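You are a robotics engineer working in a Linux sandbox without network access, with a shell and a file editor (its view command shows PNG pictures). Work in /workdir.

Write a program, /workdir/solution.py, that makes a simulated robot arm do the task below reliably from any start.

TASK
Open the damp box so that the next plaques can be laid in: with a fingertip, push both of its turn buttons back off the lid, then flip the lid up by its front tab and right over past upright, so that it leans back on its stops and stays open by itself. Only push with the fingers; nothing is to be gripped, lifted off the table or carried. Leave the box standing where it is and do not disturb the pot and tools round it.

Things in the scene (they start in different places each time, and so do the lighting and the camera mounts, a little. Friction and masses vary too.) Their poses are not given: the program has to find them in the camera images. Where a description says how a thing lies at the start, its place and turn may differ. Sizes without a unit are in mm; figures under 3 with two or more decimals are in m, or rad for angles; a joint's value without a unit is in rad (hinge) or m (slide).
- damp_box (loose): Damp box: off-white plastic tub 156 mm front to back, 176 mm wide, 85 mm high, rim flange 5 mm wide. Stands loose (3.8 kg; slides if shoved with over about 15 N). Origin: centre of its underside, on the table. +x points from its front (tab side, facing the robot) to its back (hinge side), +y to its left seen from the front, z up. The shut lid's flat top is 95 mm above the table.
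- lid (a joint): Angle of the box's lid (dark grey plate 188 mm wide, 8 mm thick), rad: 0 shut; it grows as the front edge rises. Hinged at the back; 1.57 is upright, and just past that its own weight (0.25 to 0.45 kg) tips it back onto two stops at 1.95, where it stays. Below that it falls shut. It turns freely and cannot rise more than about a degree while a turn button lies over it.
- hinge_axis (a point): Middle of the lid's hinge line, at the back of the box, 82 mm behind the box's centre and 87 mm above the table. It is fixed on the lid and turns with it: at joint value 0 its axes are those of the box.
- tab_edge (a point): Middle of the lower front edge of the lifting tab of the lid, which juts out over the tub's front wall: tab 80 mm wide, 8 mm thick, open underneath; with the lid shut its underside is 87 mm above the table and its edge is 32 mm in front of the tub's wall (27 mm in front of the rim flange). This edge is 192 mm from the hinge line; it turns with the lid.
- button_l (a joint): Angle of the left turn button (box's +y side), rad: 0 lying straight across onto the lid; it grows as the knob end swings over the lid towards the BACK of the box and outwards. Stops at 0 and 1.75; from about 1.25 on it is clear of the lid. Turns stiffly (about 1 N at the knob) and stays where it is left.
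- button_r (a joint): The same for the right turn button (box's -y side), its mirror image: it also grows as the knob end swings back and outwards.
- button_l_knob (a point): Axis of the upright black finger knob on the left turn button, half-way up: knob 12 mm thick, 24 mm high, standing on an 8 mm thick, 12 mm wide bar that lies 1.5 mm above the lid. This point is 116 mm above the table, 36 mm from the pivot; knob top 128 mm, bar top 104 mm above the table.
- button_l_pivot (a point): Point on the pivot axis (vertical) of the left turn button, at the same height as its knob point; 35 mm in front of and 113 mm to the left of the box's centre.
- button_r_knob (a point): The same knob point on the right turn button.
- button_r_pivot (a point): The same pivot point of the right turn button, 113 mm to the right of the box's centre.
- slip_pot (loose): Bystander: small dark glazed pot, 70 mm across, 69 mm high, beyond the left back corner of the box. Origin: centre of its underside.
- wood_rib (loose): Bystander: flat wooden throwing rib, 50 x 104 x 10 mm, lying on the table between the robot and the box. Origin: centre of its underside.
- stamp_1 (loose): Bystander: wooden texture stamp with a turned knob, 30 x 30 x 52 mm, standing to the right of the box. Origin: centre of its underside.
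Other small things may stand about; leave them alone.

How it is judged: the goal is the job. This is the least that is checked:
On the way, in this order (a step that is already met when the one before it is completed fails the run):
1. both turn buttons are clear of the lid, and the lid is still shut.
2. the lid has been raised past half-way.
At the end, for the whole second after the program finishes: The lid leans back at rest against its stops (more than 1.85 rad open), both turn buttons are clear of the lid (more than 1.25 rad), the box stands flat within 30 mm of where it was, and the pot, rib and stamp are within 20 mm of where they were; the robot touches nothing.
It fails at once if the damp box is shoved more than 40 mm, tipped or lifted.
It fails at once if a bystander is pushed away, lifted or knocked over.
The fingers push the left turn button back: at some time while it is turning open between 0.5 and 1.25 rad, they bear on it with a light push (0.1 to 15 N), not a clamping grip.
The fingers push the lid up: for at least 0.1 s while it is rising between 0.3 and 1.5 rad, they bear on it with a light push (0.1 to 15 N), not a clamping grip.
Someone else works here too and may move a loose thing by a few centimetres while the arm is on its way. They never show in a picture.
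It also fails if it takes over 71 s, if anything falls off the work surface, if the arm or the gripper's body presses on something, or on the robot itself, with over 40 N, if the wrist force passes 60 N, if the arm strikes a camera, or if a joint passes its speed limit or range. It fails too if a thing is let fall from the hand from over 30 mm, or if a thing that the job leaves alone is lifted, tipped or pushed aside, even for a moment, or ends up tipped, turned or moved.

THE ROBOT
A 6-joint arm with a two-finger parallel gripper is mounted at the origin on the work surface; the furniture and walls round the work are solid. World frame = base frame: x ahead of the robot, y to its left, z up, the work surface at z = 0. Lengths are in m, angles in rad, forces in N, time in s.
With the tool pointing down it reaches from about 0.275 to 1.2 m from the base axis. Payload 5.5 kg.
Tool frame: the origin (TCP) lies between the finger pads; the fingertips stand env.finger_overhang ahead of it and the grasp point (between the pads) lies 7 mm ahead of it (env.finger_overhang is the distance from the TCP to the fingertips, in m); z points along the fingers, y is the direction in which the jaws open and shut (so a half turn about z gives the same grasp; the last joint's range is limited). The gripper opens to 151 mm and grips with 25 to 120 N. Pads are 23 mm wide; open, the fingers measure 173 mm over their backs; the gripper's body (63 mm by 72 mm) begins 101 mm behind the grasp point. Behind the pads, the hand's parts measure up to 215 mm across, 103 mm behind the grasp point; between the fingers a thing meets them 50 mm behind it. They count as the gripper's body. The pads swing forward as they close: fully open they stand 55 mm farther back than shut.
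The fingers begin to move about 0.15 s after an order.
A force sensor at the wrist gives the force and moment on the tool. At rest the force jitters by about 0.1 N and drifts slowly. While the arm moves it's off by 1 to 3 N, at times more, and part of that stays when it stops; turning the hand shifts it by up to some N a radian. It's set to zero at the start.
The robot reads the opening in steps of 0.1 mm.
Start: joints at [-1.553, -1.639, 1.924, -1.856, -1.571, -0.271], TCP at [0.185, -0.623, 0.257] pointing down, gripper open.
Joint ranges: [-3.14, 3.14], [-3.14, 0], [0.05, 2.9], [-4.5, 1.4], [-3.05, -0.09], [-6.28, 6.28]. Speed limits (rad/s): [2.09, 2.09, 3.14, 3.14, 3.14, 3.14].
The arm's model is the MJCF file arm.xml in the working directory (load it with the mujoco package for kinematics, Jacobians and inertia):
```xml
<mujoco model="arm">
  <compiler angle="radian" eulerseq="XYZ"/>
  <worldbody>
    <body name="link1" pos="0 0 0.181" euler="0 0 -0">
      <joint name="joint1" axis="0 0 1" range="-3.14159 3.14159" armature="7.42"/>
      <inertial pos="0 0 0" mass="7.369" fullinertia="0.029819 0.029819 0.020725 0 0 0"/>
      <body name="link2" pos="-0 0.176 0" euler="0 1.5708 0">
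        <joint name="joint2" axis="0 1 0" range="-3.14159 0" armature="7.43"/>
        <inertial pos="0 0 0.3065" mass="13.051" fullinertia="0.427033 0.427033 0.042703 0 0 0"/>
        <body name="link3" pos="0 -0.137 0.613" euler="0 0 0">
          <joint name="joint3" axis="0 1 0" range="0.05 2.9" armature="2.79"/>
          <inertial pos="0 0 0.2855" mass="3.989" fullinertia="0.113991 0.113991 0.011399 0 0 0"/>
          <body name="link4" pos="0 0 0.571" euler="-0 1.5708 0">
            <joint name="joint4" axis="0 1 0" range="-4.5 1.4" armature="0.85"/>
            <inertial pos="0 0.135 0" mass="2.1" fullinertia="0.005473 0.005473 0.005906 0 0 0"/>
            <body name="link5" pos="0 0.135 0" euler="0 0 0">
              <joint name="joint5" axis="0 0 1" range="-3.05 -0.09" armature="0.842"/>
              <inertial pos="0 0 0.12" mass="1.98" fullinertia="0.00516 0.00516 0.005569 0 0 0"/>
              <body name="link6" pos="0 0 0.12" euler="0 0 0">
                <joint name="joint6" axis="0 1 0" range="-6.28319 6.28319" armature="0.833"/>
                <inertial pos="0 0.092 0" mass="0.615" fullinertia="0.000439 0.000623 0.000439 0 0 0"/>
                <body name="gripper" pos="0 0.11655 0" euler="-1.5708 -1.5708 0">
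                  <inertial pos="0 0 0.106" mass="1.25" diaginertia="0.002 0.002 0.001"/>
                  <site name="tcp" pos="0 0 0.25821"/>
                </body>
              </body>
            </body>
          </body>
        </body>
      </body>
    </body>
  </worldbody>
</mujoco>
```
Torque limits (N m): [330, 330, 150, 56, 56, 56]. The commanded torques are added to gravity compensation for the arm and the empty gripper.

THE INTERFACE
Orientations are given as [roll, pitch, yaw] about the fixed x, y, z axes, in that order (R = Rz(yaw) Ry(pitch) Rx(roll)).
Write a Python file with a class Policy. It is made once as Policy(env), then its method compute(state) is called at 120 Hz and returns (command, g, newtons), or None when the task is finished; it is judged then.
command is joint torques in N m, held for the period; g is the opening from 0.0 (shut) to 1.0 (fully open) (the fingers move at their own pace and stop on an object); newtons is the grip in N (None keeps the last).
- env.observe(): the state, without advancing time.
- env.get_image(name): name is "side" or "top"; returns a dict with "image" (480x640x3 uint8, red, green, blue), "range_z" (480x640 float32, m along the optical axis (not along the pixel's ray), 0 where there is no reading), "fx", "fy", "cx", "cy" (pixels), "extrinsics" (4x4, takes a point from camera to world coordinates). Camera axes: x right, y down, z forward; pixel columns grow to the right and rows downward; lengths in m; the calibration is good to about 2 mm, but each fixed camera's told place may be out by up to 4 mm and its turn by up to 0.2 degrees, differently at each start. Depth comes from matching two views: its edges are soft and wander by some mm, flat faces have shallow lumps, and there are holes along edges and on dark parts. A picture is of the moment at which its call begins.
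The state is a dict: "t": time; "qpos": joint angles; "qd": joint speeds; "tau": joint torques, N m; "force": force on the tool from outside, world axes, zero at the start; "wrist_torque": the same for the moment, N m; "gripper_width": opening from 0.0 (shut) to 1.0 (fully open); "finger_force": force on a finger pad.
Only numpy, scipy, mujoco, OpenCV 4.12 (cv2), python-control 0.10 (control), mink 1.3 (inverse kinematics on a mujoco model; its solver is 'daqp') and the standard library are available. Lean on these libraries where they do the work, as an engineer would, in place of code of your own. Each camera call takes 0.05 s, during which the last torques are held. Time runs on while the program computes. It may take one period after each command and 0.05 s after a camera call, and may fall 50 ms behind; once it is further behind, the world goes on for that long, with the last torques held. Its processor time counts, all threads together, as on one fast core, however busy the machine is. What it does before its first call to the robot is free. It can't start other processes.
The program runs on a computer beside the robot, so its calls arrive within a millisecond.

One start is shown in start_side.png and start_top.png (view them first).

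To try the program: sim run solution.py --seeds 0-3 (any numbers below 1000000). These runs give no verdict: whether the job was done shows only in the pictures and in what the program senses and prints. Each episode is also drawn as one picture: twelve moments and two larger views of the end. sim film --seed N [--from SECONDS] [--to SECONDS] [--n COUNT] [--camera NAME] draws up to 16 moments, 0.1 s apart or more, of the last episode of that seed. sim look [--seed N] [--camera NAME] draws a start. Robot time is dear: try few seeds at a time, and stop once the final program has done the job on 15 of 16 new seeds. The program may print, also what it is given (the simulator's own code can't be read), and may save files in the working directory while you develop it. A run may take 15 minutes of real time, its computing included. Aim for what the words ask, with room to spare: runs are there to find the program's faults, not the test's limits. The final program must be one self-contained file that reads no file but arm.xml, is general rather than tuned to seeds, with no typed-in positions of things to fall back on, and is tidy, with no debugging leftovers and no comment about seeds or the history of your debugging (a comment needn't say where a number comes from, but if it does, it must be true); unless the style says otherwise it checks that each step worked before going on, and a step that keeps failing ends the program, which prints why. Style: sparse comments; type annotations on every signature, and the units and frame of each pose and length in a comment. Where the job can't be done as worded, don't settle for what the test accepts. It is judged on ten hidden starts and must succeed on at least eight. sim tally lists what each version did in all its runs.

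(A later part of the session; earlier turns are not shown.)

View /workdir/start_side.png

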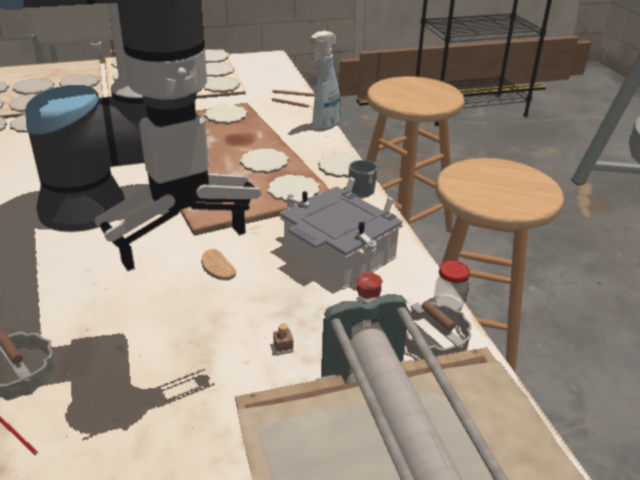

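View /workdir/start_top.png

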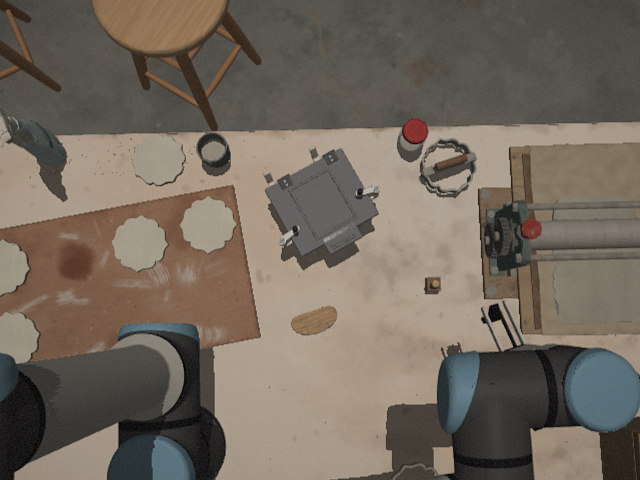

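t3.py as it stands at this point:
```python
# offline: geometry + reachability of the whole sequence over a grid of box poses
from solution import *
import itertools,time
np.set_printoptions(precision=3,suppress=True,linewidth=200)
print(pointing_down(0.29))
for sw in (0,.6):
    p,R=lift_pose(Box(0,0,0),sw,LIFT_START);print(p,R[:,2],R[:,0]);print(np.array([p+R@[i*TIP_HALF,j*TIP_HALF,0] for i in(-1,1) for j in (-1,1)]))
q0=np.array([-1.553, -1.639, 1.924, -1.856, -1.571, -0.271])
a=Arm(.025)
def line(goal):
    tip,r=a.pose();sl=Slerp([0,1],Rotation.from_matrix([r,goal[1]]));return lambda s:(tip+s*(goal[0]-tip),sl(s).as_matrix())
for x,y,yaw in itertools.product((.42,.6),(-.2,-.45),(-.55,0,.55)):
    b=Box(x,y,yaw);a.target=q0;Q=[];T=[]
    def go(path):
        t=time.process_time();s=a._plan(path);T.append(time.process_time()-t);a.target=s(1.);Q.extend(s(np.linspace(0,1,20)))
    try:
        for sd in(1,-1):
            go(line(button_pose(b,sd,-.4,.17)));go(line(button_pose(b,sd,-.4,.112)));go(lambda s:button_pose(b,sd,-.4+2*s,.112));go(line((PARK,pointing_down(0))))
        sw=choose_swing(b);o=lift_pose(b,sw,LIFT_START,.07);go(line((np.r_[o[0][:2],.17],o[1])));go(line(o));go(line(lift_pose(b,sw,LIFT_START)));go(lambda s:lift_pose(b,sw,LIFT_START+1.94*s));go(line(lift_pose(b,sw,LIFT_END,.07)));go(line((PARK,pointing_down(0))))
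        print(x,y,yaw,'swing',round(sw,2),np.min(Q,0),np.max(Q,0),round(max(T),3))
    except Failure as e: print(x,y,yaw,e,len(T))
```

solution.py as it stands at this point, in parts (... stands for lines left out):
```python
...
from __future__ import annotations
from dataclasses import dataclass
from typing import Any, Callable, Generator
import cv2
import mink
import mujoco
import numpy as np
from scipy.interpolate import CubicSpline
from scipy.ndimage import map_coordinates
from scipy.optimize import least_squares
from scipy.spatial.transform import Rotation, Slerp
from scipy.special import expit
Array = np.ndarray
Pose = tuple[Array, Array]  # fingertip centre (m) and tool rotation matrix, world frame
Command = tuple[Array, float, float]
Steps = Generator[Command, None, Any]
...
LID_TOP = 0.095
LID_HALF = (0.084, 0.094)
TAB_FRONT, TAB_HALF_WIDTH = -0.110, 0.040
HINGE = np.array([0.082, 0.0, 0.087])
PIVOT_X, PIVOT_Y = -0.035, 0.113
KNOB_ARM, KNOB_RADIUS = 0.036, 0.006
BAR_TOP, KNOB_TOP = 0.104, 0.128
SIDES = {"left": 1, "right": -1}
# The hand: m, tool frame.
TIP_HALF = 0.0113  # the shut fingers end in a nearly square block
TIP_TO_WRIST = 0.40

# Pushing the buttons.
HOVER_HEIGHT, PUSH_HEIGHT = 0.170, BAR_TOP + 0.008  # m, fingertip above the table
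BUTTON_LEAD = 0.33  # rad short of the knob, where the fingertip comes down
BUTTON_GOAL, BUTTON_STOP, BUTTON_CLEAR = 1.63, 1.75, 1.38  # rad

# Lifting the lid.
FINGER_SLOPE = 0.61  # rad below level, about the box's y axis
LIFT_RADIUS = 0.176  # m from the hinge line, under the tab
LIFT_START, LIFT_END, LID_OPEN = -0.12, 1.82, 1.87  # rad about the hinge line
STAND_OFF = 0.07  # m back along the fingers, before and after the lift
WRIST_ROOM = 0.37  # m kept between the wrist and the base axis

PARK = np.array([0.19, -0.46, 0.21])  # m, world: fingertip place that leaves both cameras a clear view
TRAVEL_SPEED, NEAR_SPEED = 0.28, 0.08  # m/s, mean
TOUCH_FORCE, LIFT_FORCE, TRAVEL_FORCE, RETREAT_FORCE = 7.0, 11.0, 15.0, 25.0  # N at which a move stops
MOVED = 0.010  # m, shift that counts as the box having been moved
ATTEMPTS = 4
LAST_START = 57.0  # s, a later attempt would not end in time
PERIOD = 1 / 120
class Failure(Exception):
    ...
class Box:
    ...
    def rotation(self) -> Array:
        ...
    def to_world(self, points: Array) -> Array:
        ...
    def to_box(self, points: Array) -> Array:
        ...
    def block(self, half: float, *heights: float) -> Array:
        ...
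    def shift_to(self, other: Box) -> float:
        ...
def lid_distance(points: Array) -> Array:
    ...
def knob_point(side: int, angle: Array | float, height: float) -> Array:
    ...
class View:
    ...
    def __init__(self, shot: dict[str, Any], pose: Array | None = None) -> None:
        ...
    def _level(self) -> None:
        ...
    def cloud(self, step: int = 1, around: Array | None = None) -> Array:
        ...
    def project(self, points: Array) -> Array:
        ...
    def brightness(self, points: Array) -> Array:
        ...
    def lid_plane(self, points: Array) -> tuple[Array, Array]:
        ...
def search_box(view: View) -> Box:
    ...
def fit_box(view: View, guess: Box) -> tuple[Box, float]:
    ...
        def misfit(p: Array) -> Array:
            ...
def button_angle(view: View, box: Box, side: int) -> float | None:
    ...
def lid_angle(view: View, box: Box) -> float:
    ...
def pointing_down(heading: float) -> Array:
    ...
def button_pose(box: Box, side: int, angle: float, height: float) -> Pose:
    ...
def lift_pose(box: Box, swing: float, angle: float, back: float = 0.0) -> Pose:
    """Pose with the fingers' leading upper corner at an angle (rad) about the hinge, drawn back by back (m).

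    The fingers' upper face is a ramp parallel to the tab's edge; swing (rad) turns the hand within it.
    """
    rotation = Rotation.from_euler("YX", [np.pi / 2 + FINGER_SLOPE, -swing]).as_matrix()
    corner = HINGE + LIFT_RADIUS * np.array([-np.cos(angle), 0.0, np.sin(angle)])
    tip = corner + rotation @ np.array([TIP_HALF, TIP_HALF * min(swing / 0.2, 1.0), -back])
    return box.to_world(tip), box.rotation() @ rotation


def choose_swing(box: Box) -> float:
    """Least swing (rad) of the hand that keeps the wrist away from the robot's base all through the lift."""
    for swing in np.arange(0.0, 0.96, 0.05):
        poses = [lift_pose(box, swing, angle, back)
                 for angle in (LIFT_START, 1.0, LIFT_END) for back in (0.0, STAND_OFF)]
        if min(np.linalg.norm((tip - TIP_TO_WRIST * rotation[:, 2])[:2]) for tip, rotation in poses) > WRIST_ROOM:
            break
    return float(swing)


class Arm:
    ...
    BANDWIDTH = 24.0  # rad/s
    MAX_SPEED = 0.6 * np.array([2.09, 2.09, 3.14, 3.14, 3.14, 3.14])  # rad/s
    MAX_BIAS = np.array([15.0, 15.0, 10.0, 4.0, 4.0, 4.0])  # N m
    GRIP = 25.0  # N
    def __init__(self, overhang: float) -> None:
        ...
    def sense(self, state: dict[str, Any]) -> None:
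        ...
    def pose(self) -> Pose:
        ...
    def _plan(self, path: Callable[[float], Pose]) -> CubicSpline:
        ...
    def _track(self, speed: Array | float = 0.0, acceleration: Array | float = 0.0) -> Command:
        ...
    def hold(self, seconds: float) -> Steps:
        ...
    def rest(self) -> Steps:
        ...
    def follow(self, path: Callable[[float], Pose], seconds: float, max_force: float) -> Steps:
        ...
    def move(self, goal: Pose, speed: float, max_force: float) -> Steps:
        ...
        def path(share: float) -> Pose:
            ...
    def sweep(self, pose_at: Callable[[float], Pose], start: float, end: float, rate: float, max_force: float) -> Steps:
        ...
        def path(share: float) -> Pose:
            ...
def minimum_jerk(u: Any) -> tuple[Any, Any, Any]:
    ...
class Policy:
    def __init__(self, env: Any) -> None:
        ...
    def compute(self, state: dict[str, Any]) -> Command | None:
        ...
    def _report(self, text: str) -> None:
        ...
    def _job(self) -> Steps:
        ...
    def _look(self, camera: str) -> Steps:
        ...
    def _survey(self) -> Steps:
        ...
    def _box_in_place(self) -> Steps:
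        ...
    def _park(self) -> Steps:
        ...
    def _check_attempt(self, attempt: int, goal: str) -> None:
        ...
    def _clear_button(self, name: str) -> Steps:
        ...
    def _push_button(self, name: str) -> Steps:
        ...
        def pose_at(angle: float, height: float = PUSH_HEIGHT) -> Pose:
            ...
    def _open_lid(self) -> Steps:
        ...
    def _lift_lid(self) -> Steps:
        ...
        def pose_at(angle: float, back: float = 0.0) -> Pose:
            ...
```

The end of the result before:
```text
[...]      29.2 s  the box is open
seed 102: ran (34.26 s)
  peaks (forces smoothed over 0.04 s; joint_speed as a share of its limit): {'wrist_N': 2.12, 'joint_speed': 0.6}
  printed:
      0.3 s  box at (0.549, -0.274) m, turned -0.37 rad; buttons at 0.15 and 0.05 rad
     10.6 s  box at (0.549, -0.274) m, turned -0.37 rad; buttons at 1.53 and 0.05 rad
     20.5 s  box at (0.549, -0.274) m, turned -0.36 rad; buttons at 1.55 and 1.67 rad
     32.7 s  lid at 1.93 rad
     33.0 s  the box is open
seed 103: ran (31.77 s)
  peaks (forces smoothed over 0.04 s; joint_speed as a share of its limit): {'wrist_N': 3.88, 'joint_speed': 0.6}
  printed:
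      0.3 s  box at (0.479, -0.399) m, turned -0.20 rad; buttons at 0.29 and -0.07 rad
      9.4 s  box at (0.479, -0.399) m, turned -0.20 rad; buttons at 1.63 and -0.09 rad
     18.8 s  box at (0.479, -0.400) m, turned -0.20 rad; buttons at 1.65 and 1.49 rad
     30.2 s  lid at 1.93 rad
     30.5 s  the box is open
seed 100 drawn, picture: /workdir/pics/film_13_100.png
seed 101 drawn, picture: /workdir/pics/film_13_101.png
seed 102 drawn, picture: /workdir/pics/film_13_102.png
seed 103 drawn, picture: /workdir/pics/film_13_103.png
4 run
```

```bash
cd /workdir; python - <<'E'
s=open('solution.py').read()
def rep(a,b):
    global s
    assert s.count(a)==1,a
    s=s.replace(a,b)
rep("min(swing / 0.2, 1.0)","np.clip(swing / 0.2, -1.0, 1.0)")
rep("np.arange(0.0, 0.96, 0.05):","np.arange(min(0.0, MAX_HEADING - box.yaw), 0.96, 0.05):")
rep('"""Least swing (rad) of the hand that keeps the wrist away from the robot\'s base all through the lift."""','"""Swing (rad) of the hand, as small as will do, that leaves the wrist room all through the lift."""')
rep("WRIST_ROOM = 0.37  # m kept between the wrist and the base axis\n","WRIST_ROOM = 0.37  # m kept between the wrist and the base axis\nMAX_HEADING = 0.45  # rad, world: a hand aimed further left has its body near the slab roller\n")
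rep("1.63, 1.75, 1.38","1.65, 1.75, 1.40")
open('solution.py','w').write(s)
E
sed -i 's/(.42,.6),(-.2,-.45),(-.55,0,.55)/(.41,.5,.6),(-.22,-.45),(-.85,-.7,.8)/' t3.py; python t3.py | tail -18; sim film --seed 100 --from 23 --to 28 --n 12 --camera top
```

View /workdir/pics/film_13_100.png

```text
0.41 -0.22 -0.85 the fingertip cannot reach [ 0.304 -0.143  0.077] 10
0.41 -0.22 -0.7 swing 0.95 [-2.456 -2.132  1.924 -2.043 -1.571 -0.271] [-0.66  -1.639  2.794 -0.901 -0.529  2.778] 0.017
0.41 -0.22 0.8 swing -0.2 [-1.887 -2.195  1.924 -2.075 -1.571 -1.731] [-0.854 -1.599  2.478 -1.12  -0.716  1.517] 0.015
0.41 -0.45 -0.85 swing 0.8 [-2.241 -1.912  1.924 -2.087 -1.571 -0.271] [-0.96  -1.605  2.637 -1.223 -0.433  2.745] 0.014
0.41 -0.45 -0.7 swing 0.6 [-2.249 -1.945  1.924 -2.132 -1.571 -0.293] [-0.964 -1.588  2.659 -1.267 -0.494  2.607] 0.014
0.41 -0.45 0.8 swing -0.35 [-1.862 -1.912  1.917 -2.085 -1.571 -2.016] [-1.071 -1.312  2.291 -1.335 -0.661  1.3  ] 0.014
0.5 -0.22 -0.85 the fingertip cannot reach [ 0.37  -0.148  0.085] 9
0.5 -0.22 -0.7 swing 0.95 [-2.186 -2.078  1.924 -2.081 -1.571 -0.271] [-0.559 -1.639  2.801 -0.975 -0.392  2.944] 0.016
0.5 -0.22 0.8 swing -0.3 [-1.775 -2.107  1.924 -2.088 -1.571 -1.557] [-0.728 -1.574  2.502 -1.405 -0.587  1.629] 0.015
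0.5 -0.45 -0.85 swing 0.8 [-2.023 -1.912  1.924 -2.371 -1.571 -0.271] [-0.848 -1.485  2.677 -1.386 -0.41   2.881] 0.016
0.5 -0.45 -0.7 swing 0.6 [-2.022 -1.977  1.924 -2.541 -1.571 -0.271] [-0.849 -1.498  2.7   -1.466 -0.492  2.739] 0.014
0.5 -0.45 0.8 swing -0.35 [-1.728 -1.912  1.811 -2.085 -1.571 -1.86 ] [-0.964 -1.293  2.212 -1.498 -0.595  1.407] 0.014
0.6 -0.22 -0.85 the fingertip cannot reach [ 0.47  -0.148  0.091] 9
0.6 -0.22 -0.7 swing 0.95 [-1.818 -2.036  1.924 -2.387 -1.571 -0.271] [-0.469 -1.506  2.794 -1.172 -0.34   3.083] 0.019
0.6 -0.22 0.8 swing -0.35 [-1.587 -1.974  1.923 -2.492 -1.571 -1.427] [-0.598 -1.427  2.518 -1.559 -0.568  1.726] 0.017
0.6 -0.45 -0.85 swing 0.75 [-1.758 -1.912  1.84  -2.905 -1.571 -0.271] [-0.748 -1.352  2.727 -1.551 -0.433  3.01 ] 0.019
0.6 -0.45 -0.7 swing 0.55 [-1.748 -1.962  1.867 -2.984 -1.571 -0.271] [-0.747 -1.374  2.737 -1.611 -0.51   2.865] 0.022
0.6 -0.45 0.8 swing -0.35 [-1.582 -1.912  1.672 -2.147 -1.571 -1.721] [-0.863 -1.247  2.183 -1.589 -0.568  1.507] 0.021
picture: /workdir/pics/part_1_100.png
```

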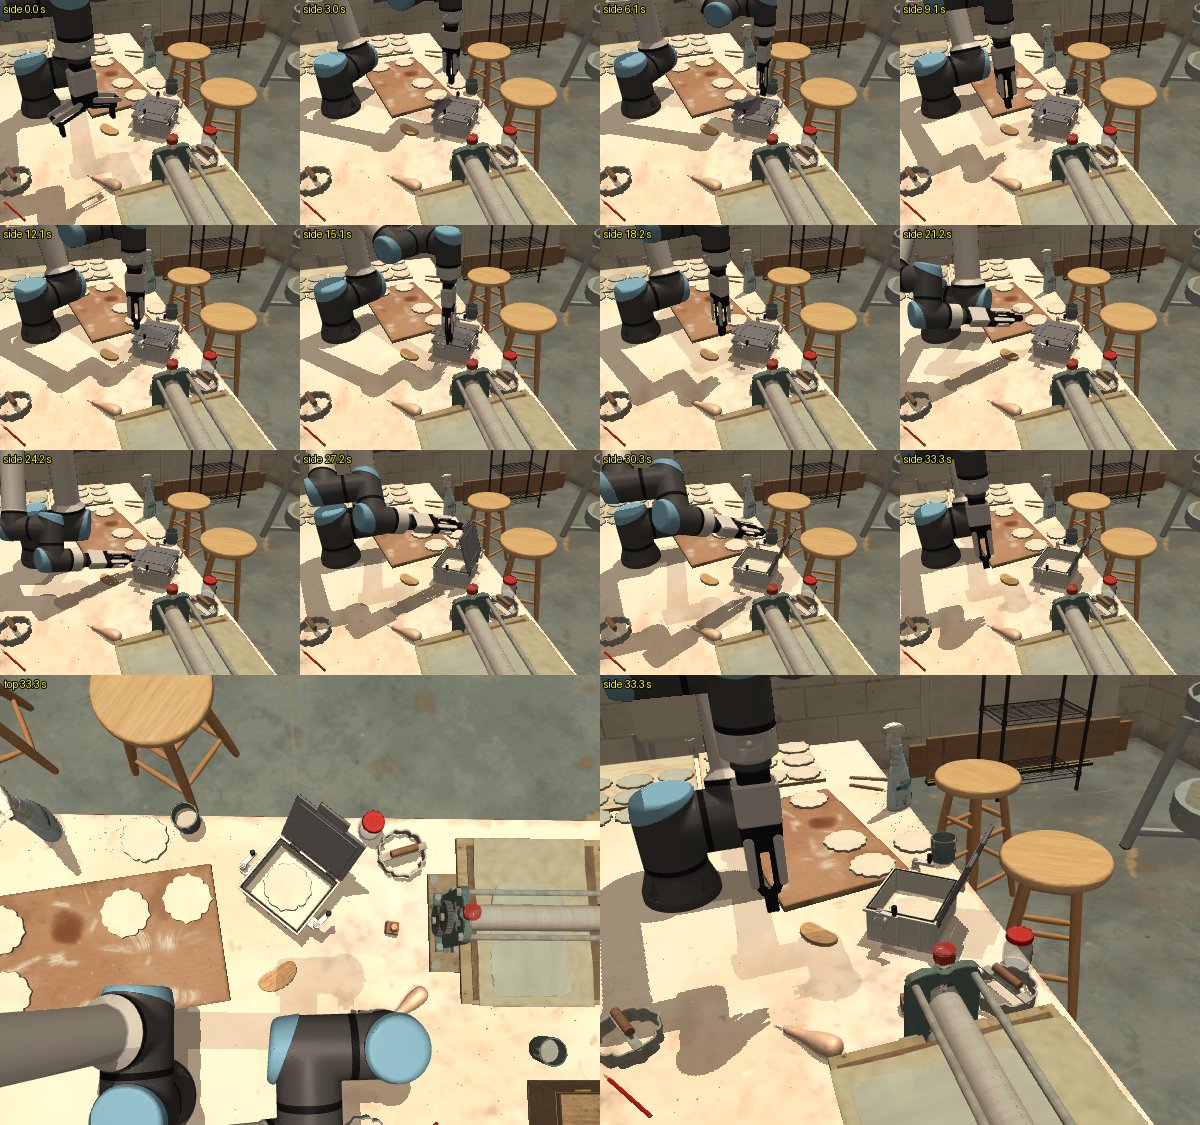

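View /workdir/pics/part_1_100.png

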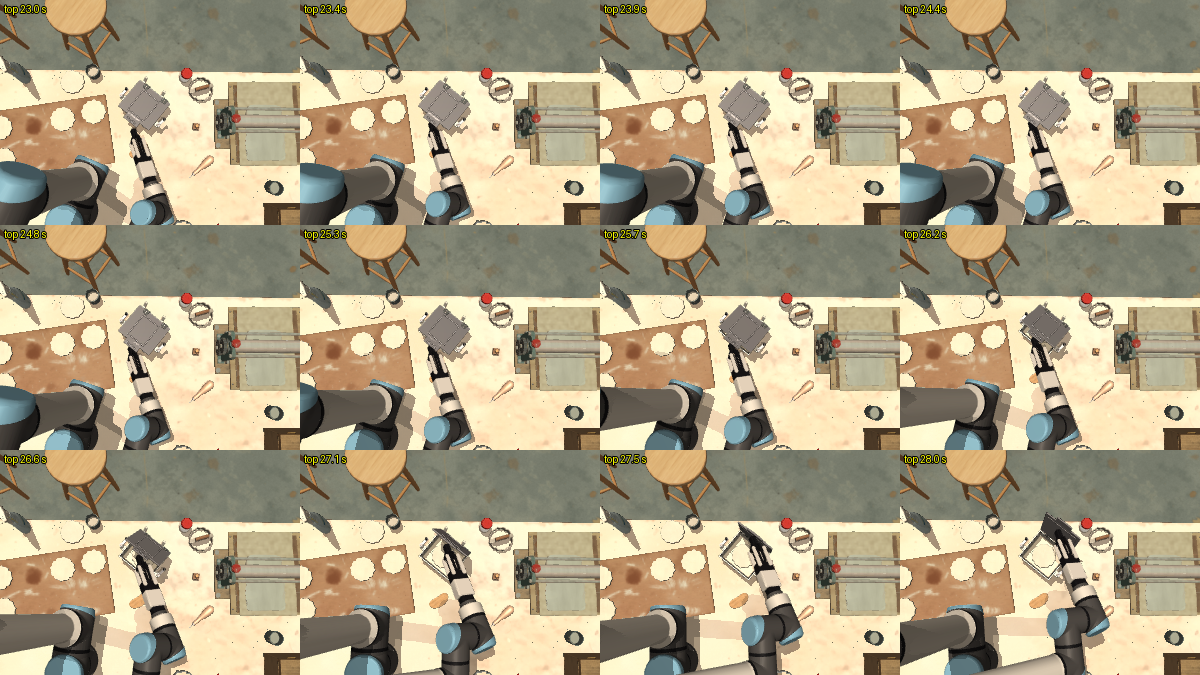

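```bash
cd /workdir; python - <<'E'
s=open('solution.py').read()
def rep(a,b):
    global s
    assert s.count(a)==1,a
    s=s.replace(a,b)
rep("""    corner = HINGE + LIFT_RADIUS * np.array([-np.cos(angle), 0.0, np.sin(angle)])
""","""    corner = HINGE + np.array([-LIFT_RADIUS * np.cos(angle), -TAB_SHIFT * swing, LIFT_RADIUS * np.sin(angle)])
""")
rep("STAND_OFF = 0.07","TAB_SHIFT = 0.021  # m along the tab per rad of swing, so that the finger links pass beside it\nSTAND_OFF = 0.07")
open('solution.py','w').write(s)
E
cat > inj_tail.py <<'E'

_P=Policy
BUTTON_GOAL=1.3
class Policy(_P):
    n=0;k=0
    def _survey(s):
        global BUTTON_GOAL
        yield from super()._survey(); s.n+=1
        if s.n==1:
            s.box=Box(s.box.x+.02,s.box.y-.02,s.box.yaw);b=s.box_from_side;s.box_from_side=Box(b.x+.02,b.y-.02,b.yaw)
        if s.n==3: BUTTON_GOAL=1.65
    def _lift_lid(s):
        global LIFT_FORCE
        s.k+=1; LIFT_FORCE=2.0 if s.k==1 else 11.0
        yield from super()._lift_lid()
E
cat solution.py inj_tail.py > dbg.py; python t3.py | tail -18 | cut -c1-60; sim run dbg.py --seeds 100
```

```text
0.41 -0.22 -0.85 the fingertip cannot reach [ 0.309 -0.153  
0.41 -0.22 -0.7 swing 0.95 [-2.443 -2.132  1.924 -2.043 -1.5
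0.41 -0.22 0.8 swing -0.2 [-1.895 -2.195  1.924 -2.075 -1.57
0.41 -0.45 -0.85 swing 0.75 [-2.278 -1.912  1.924 -2.087 -1.
0.41 -0.45 -0.7 swing 0.6 [-2.25  -1.921  1.924 -2.098 -1.57
0.41 -0.45 0.8 swing -0.35 [-1.872 -1.912  1.917 -2.085 -1.5
0.5 -0.22 -0.85 the fingertip cannot reach [ 0.371 -0.158  0
0.5 -0.22 -0.7 swing 0.95 [-2.193 -2.037  1.924 -2.081 -1.57
0.5 -0.22 0.8 swing -0.3 [-1.787 -2.122  1.924 -2.088 -1.571
0.5 -0.45 -0.85 swing 0.75 [-2.058 -1.932  1.924 -2.447 -1.5
0.5 -0.45 -0.7 swing 0.6 [-2.031 -1.951  1.924 -2.503 -1.571
0.5 -0.45 0.8 swing -0.35 [-1.737 -1.912  1.811 -2.085 -1.57
0.6 -0.22 -0.85 the fingertip cannot reach [ 0.463 -0.16   0
0.6 -0.22 -0.7 swing 0.95 [-1.85  -1.998  1.924 -2.262 -1.57
0.6 -0.22 0.8 swing -0.35 [-1.597 -1.991  1.923 -2.479 -1.57
0.6 -0.45 -0.85 swing 0.75 [-1.782 -1.912  1.84  -2.857 -1.5
0.6 -0.45 -0.7 swing 0.55 [-1.761 -1.949  1.867 -2.926 -1.57
0.6 -0.45 0.8 swing -0.35 [-1.589 -1.912  1.672 -2.136 -1.57
seed 100: ran (54.69 s)
  peaks (forces smoothed over 0.04 s; joint_speed as a share of its limit): {'wrist_N': 3.1, 'joint_speed': 0.6}
  printed:
      0.3 s  box at (0.504, -0.318) m, turned -0.67 rad; buttons at 0.29 and 0.11 rad
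      3.0 s  the box has been moved
      5.1 s  box at (0.505, -0.317) m, turned -0.66 rad; buttons at 0.31 and 0.09 rad
     14.0 s  box at (0.505, -0.316) m, turned -0.65 rad; buttons at 1.07 and 0.11 rad
     22.5 s  box at (0.505, -0.318) m, turned -0.66 rad; buttons at 1.59 and 0.09 rad
     32.5 s  box at (0.505, -0.317) m, turned -0.66 rad; buttons at 1.57 and 1.75 rad
     37.3 s  the lid resisted at -0.07 rad; lowering it again
     41.1 s  lid at 0.00 rad
     41.5 s  box at (0.505, -0.317) m, turned -0.67 rad; buttons at 1.59 and 1.79 rad
     53.1 s  lid at 1.94 rad
     53.4 s  the box is open
seed 100 drawn, picture: /workdir/pics/film_14_100.png
1 run
```

```bash
cd /workdir; awk 'length>120' solution.py; sim run solution.py --seeds 200-207 | grep -v drawn
```

```text
seed 200: ran (32.96 s)
  peaks (forces smoothed over 0.04 s; joint_speed as a share of its limit): {'wrist_N': 2.63, 'joint_speed': 0.6}
  printed:
      0.3 s  box at (0.531, -0.342) m, turned -0.12 rad; buttons at 0.11 and 0.17 rad
     10.1 s  box at (0.532, -0.343) m, turned -0.12 rad; buttons at 1.61 and 0.17 rad
     19.6 s  box at (0.531, -0.342) m, turned -0.11 rad; buttons at 1.51 and 1.63 rad
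     31.4 s  lid at 1.94 rad
     31.7 s  the box is open
seed 201: ran (32.42 s)
  peaks (forces smoothed over 0.04 s; joint_speed as a share of its limit): {'wrist_N': 3.11, 'joint_speed': 0.6}
  printed:
      0.3 s  box at (0.465, -0.291) m, turned -0.12 rad; buttons at 0.21 and 0.05 rad
      9.9 s  box at (0.465, -0.292) m, turned -0.13 rad; buttons at 1.73 and 0.05 rad
     19.3 s  box at (0.464, -0.291) m, turned -0.14 rad; buttons at 1.71 and 1.55 rad
     30.8 s  lid at 1.94 rad
     31.1 s  the box is open
seed 202: ran (33.7 s)
  peaks (forces smoothed over 0.04 s; joint_speed as a share of its limit): {'wrist_N': 2.5, 'joint_speed': 0.6}
  printed:
      0.3 s  box at (0.548, -0.256) m, turned 0.24 rad; buttons at 0.07 and 0.11 rad
     10.4 s  box at (0.548, -0.256) m, turned 0.25 rad; buttons at 1.55 and 0.11 rad
     20.0 s  box at (0.548, -0.256) m, turned 0.25 rad; buttons at 1.65 and 1.59 rad
     32.1 s  lid at 1.94 rad
     32.4 s  the box is open
seed 203: ran (31.71 s)
  peaks (forces smoothed over 0.04 s; joint_speed as a share of its limit): {'wrist_N': 3.03, 'joint_speed': 0.6}
  printed:
      0.3 s  box at (0.506, -0.373) m, turned 0.10 rad; buttons at 0.23 and 0.35 rad
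      9.6 s  box at (0.506, -0.373) m, turned 0.10 rad; buttons at 1.73 and 0.29 rad
     18.6 s  box at (0.506, -0.373) m, turned 0.10 rad; buttons at 1.75 and 1.47 rad
     30.1 s  lid at 1.94 rad
     30.4 s  the box is open
seed 204: ran (33.4 s)
  peaks (forces smoothed over 0.04 s; joint_speed as a share of its limit): {'wrist_N': 2.42, 'joint_speed': 0.6}
  printed:
      0.3 s  box at (0.547, -0.321) m, turned 0.11 rad; buttons at -0.09 and 0.05 rad
     10.4 s  box at (0.547, -0.320) m, turned 0.12 rad; buttons at 1.51 and 0.11 rad
     19.9 s  box at (0.548, -0.320) m, turned 0.12 rad; buttons at 1.63 and 1.57 rad
     31.8 s  lid at 1.94 rad
     32.1 s  the box is open
seed 205: ran (32.72 s)
  peaks (forces smoothed over 0.04 s; joint_speed as a share of its limit): {'wrist_N': 2.82, 'joint_speed': 0.6}
  printed:
      0.3 s  box at (0.527, -0.368) m, turned -0.08 rad; buttons at 0.25 and -0.03 rad
      9.8 s  box at (0.527, -0.368) m, turned -0.08 rad; buttons at 1.61 and -0.01 rad
     19.4 s  box at (0.527, -0.368) m, turned -0.09 rad; buttons at 1.67 and 1.53 rad
     31.1 s  lid at 1.94 rad
     31.4 s  the box is open
seed 206: ran (33.42 s)
  peaks (forces smoothed over 0.04 s; joint_speed as a share of its limit): {'wrist_N': 2.33, 'joint_speed': 0.6}
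  printed:
      0.3 s  box at (0.517, -0.263) m, turned -0.07 rad; buttons at 0.29 and 0.01 rad
     10.2 s  box at (0.518, -0.263) m, turned -0.07 rad; buttons at 1.67 and -0.01 rad
     19.9 s  box at (0.517, -0.264) m, turned -0.07 rad; buttons at 1.67 and 1.59 rad
     31.8 s  lid at 1.95 rad
     32.1 s  the box is open
seed 207: ran (31.86 s)
  peaks (forces smoothed over 0.04 s; joint_speed as a share of its limit): {'wrist_N': 2.5, 'joint_speed': 0.6}
  printed:
      0.3 s  box at (0.502, -0.305) m, turned 0.40 rad; buttons at 0.39 and 0.17 rad
      9.5 s  box at (0.502, -0.305) m, turned 0.40 rad; buttons at 1.75 and 0.13 rad
     18.6 s  box at (0.502, -0.306) m, turned 0.40 rad; buttons at 1.77 and 1.47 rad
     30.3 s  lid at 1.93 rad
     30.6 s  the box is open
8 run
```

```bash
cd /workdir; sim run solution.py --seeds 208-215 | grep -v drawn; ls pics; sim tally
```

```text
seed 208: ran (32.47 s)
  peaks (forces smoothed over 0.04 s; joint_speed as a share of its limit): {'wrist_N': 2.21, 'joint_speed': 0.6}
  printed:
      0.3 s  box at (0.550, -0.348) m, turned 0.26 rad; buttons at 0.25 and 0.19 rad
      9.8 s  box at (0.550, -0.349) m, turned 0.26 rad; buttons at 1.57 and 0.21 rad
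     19.0 s  box at (0.550, -0.349) m, turned 0.26 rad; buttons at 1.59 and 1.59 rad
     30.9 s  lid at 1.94 rad
     31.2 s  the box is open
seed 209: ran (32.67 s)
  peaks (forces smoothed over 0.04 s; joint_speed as a share of its limit): {'wrist_N': 3.2, 'joint_speed': 0.6}
  printed:
      0.3 s  box at (0.502, -0.361) m, turned -0.28 rad; buttons at -0.05 and 0.21 rad
     10.2 s  box at (0.502, -0.362) m, turned -0.29 rad; buttons at 1.67 and 0.19 rad
     19.5 s  box at (0.502, -0.362) m, turned -0.28 rad; buttons at 1.63 and 1.77 rad
     31.1 s  lid at 1.95 rad
     31.4 s  the box is open
seed 210: ran (32.52 s)
  peaks (forces smoothed over 0.04 s; joint_speed as a share of its limit): {'wrist_N': 3.48, 'joint_speed': 0.6}
  printed:
      0.3 s  box at (0.480, -0.350) m, turned -0.22 rad; buttons at -0.11 and 0.09 rad
     10.2 s  box at (0.479, -0.350) m, turned -0.21 rad; buttons at 1.45 and 0.11 rad
     19.5 s  box at (0.480, -0.350) m, turned -0.21 rad; buttons at 1.47 and 1.63 rad
     30.9 s  lid at 1.93 rad
     31.2 s  the box is open
seed 211: ran (31.62 s)
  peaks (forces smoothed over 0.04 s; joint_speed as a share of its limit): {'wrist_N': 3.65, 'joint_speed': 0.6}
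  printed:
      0.3 s  box at (0.442, -0.310) m, turned -0.14 rad; buttons at 0.21 and 0.29 rad
      9.7 s  box at (0.442, -0.310) m, turned -0.14 rad; buttons at 1.63 and 0.31 rad
     18.7 s  box at (0.442, -0.310) m, turned -0.14 rad; buttons at 1.51 and 1.77 rad
     30.0 s  lid at 1.94 rad
     30.3 s  the box is open
seed 212: ran (32.4 s)
  peaks (forces smoothed over 0.04 s; joint_speed as a share of its limit): {'wrist_N': 3.44, 'joint_speed': 0.6}
  printed:
      0.3 s  box at (0.471, -0.333) m, turned -0.09 rad; buttons at -0.03 and 0.01 rad
     10.0 s  box at (0.470, -0.333) m, turned -0.08 rad; buttons at 1.61 and -0.01 rad
     19.4 s  box at (0.470, -0.334) m, turned -0.09 rad; buttons at 1.63 and 1.57 rad
     30.8 s  lid at 1.93 rad
     31.1 s  the box is open
seed 213: ran (33.78 s)
  peaks (forces smoothed over 0.04 s; joint_speed as a share of its limit): {'wrist_N': 2.5, 'joint_speed': 0.6}
  printed:
      0.3 s  box at (0.548, -0.305) m, turned -0.28 rad; buttons at 0.03 and 0.19 rad
     10.6 s  box at (0.547, -0.305) m, turned -0.29 rad; buttons at 1.55 and 0.23 rad
     20.2 s  box at (0.547, -0.304) m, turned -0.29 rad; buttons at 1.51 and 1.63 rad
     32.2 s  lid at 1.94 rad
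     32.5 s  the box is open
seed 214: ran (31.1 s)
  peaks (forces smoothed over 0.04 s; joint_speed as a share of its limit): {'wrist_N': 3.49, 'joint_speed': 0.6}
  printed:
      0.3 s  box at (0.483, -0.405) m, turned 0.27 rad; buttons at 0.07 and 0.27 rad
      9.4 s  box at (0.483, -0.406) m, turned 0.27 rad; buttons at 1.75 and 0.27 rad
     18.2 s  box at (0.482, -0.406) m, turned 0.27 rad; buttons at 1.75 and 1.55 rad
     29.5 s  lid at 1.95 rad
     29.8 s  the box is open
seed 215: ran (31.8 s)
  peaks (forces smoothed over 0.04 s; joint_speed as a share of its limit): {'wrist_N': 3.53, 'joint_speed': 0.6}
  printed:
      0.3 s  box at (0.425, -0.326) m, turned -0.18 rad; buttons at 0.11 and -0.01 rad
      9.7 s  box at (0.425, -0.326) m, turned -0.18 rad; buttons at 1.61 and -0.01 rad
     18.9 s  box at (0.425, -0.326) m, turned -0.19 rad; buttons at 1.79 and 1.47 rad
     30.2 s  lid at 1.93 rad
     30.5 s  the box is open
8 run
film_13_100.png
film_13_101.png
film_13_102.png
film_13_103.png
film_14_100.png
film_22_200.png
film_22_201.png
film_22_202.png
film_22_203.png
film_22_204.png
film_22_205.png
film_22_206.png
film_22_207.png
film_30_208.png
film_30_209.png
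film_30_210.png
film_30_211.png
film_30_212.png
film_30_213.png
film_30_214.png
film_30_215.png
film_7_1.png
film_9_2.png
film_9_3.png
part_0_2.png
part_1_100.png
version 1, probe.py: 6 runs, on seeds 0-5; peak wrist force 0 N, highest fall 0 mm, largest shift of a thing to be left alone 0 mm
version 2, probe.py: 1 runs, on seeds 1; peak wrist force 2 N, highest fall 0 mm, largest shift of a thing to be left alone 0 mm
version 3, dbg.py: 2 runs, on seeds 2-3; peak wrist force 4 N, highest fall 0 mm, largest shift of a thing to be left alone 0 mm
version 4, solution.py: 4 runs, on seeds 100-103; peak wrist force 4 N, highest fall 0 mm, largest shift of a thing to be left alone 0 mm
version 5, dbg.py: 1 runs, on seeds 100; peak wrist force 3 N, highest fall 0 mm, largest shift of a thing to be left alone 0 mm
version 6, solution.py as it stands: 16 runs, on seeds 200-215; peak wrist force 4 N, highest fall 0 mm, largest shift of a thing to be left alone 0 mm
```

```bash
cd /workdir; python - <<'E'
import cv2,glob,numpy as np
I=[cv2.imread(f)[730:1030,100:520] for f in sorted(glob.glob('pics/film_[23][20]_2??.png'))]
cv2.imwrite('a.png',np.vstack([np.hstack(I[i:i+4]) for i in range(0,16,4)]))
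E
```

View /workdir/a.png

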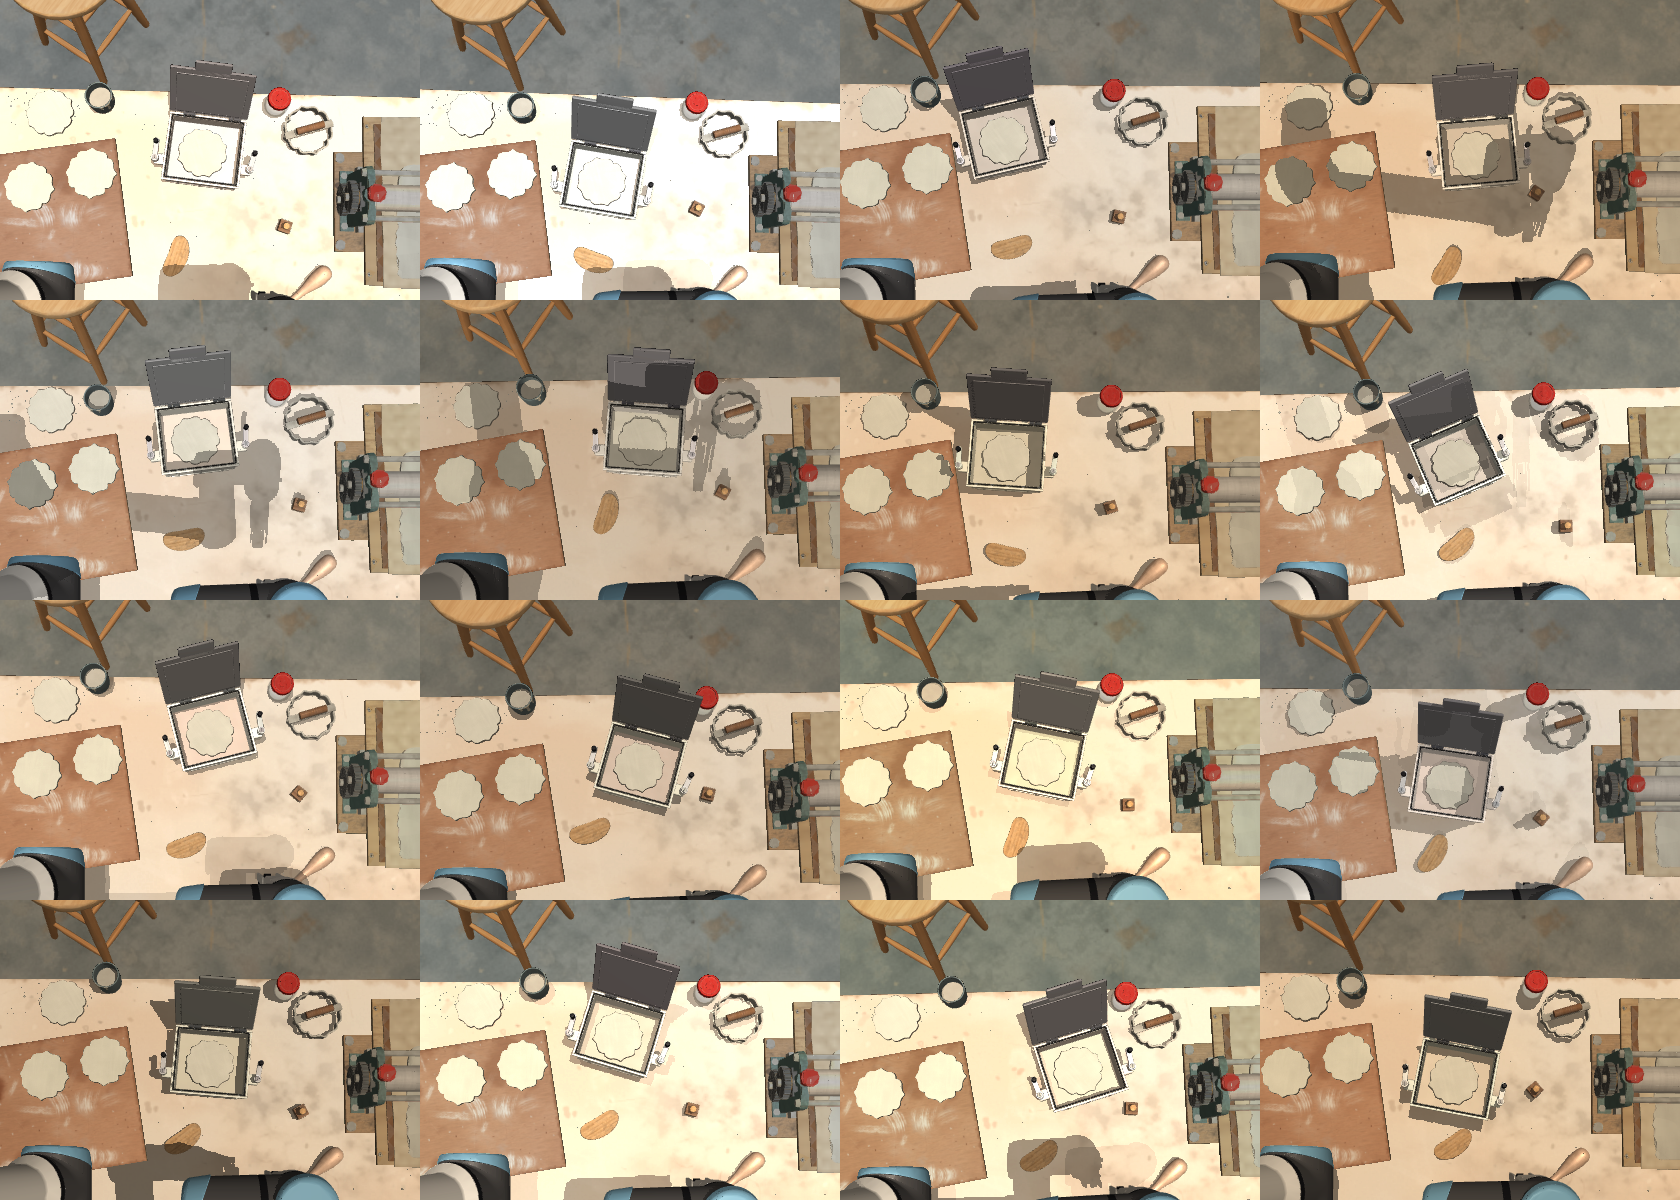

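```bash
cd /workdir; rm -rf data __pycache__ a.png b.png probe.py dbg*.py inj_tail.py p2.py t*.py v*.py k.py arm.py; ls; sim tally | tail -1
```

```text
arm.xml
pics
solution.py
start_side.png
start_top.png
version 6, solution.py as it stands: 16 runs, on seeds 200-215; peak wrist force 4 N, highest fall 0 mm, largest shift of a thing to be left alone 0 mm
```

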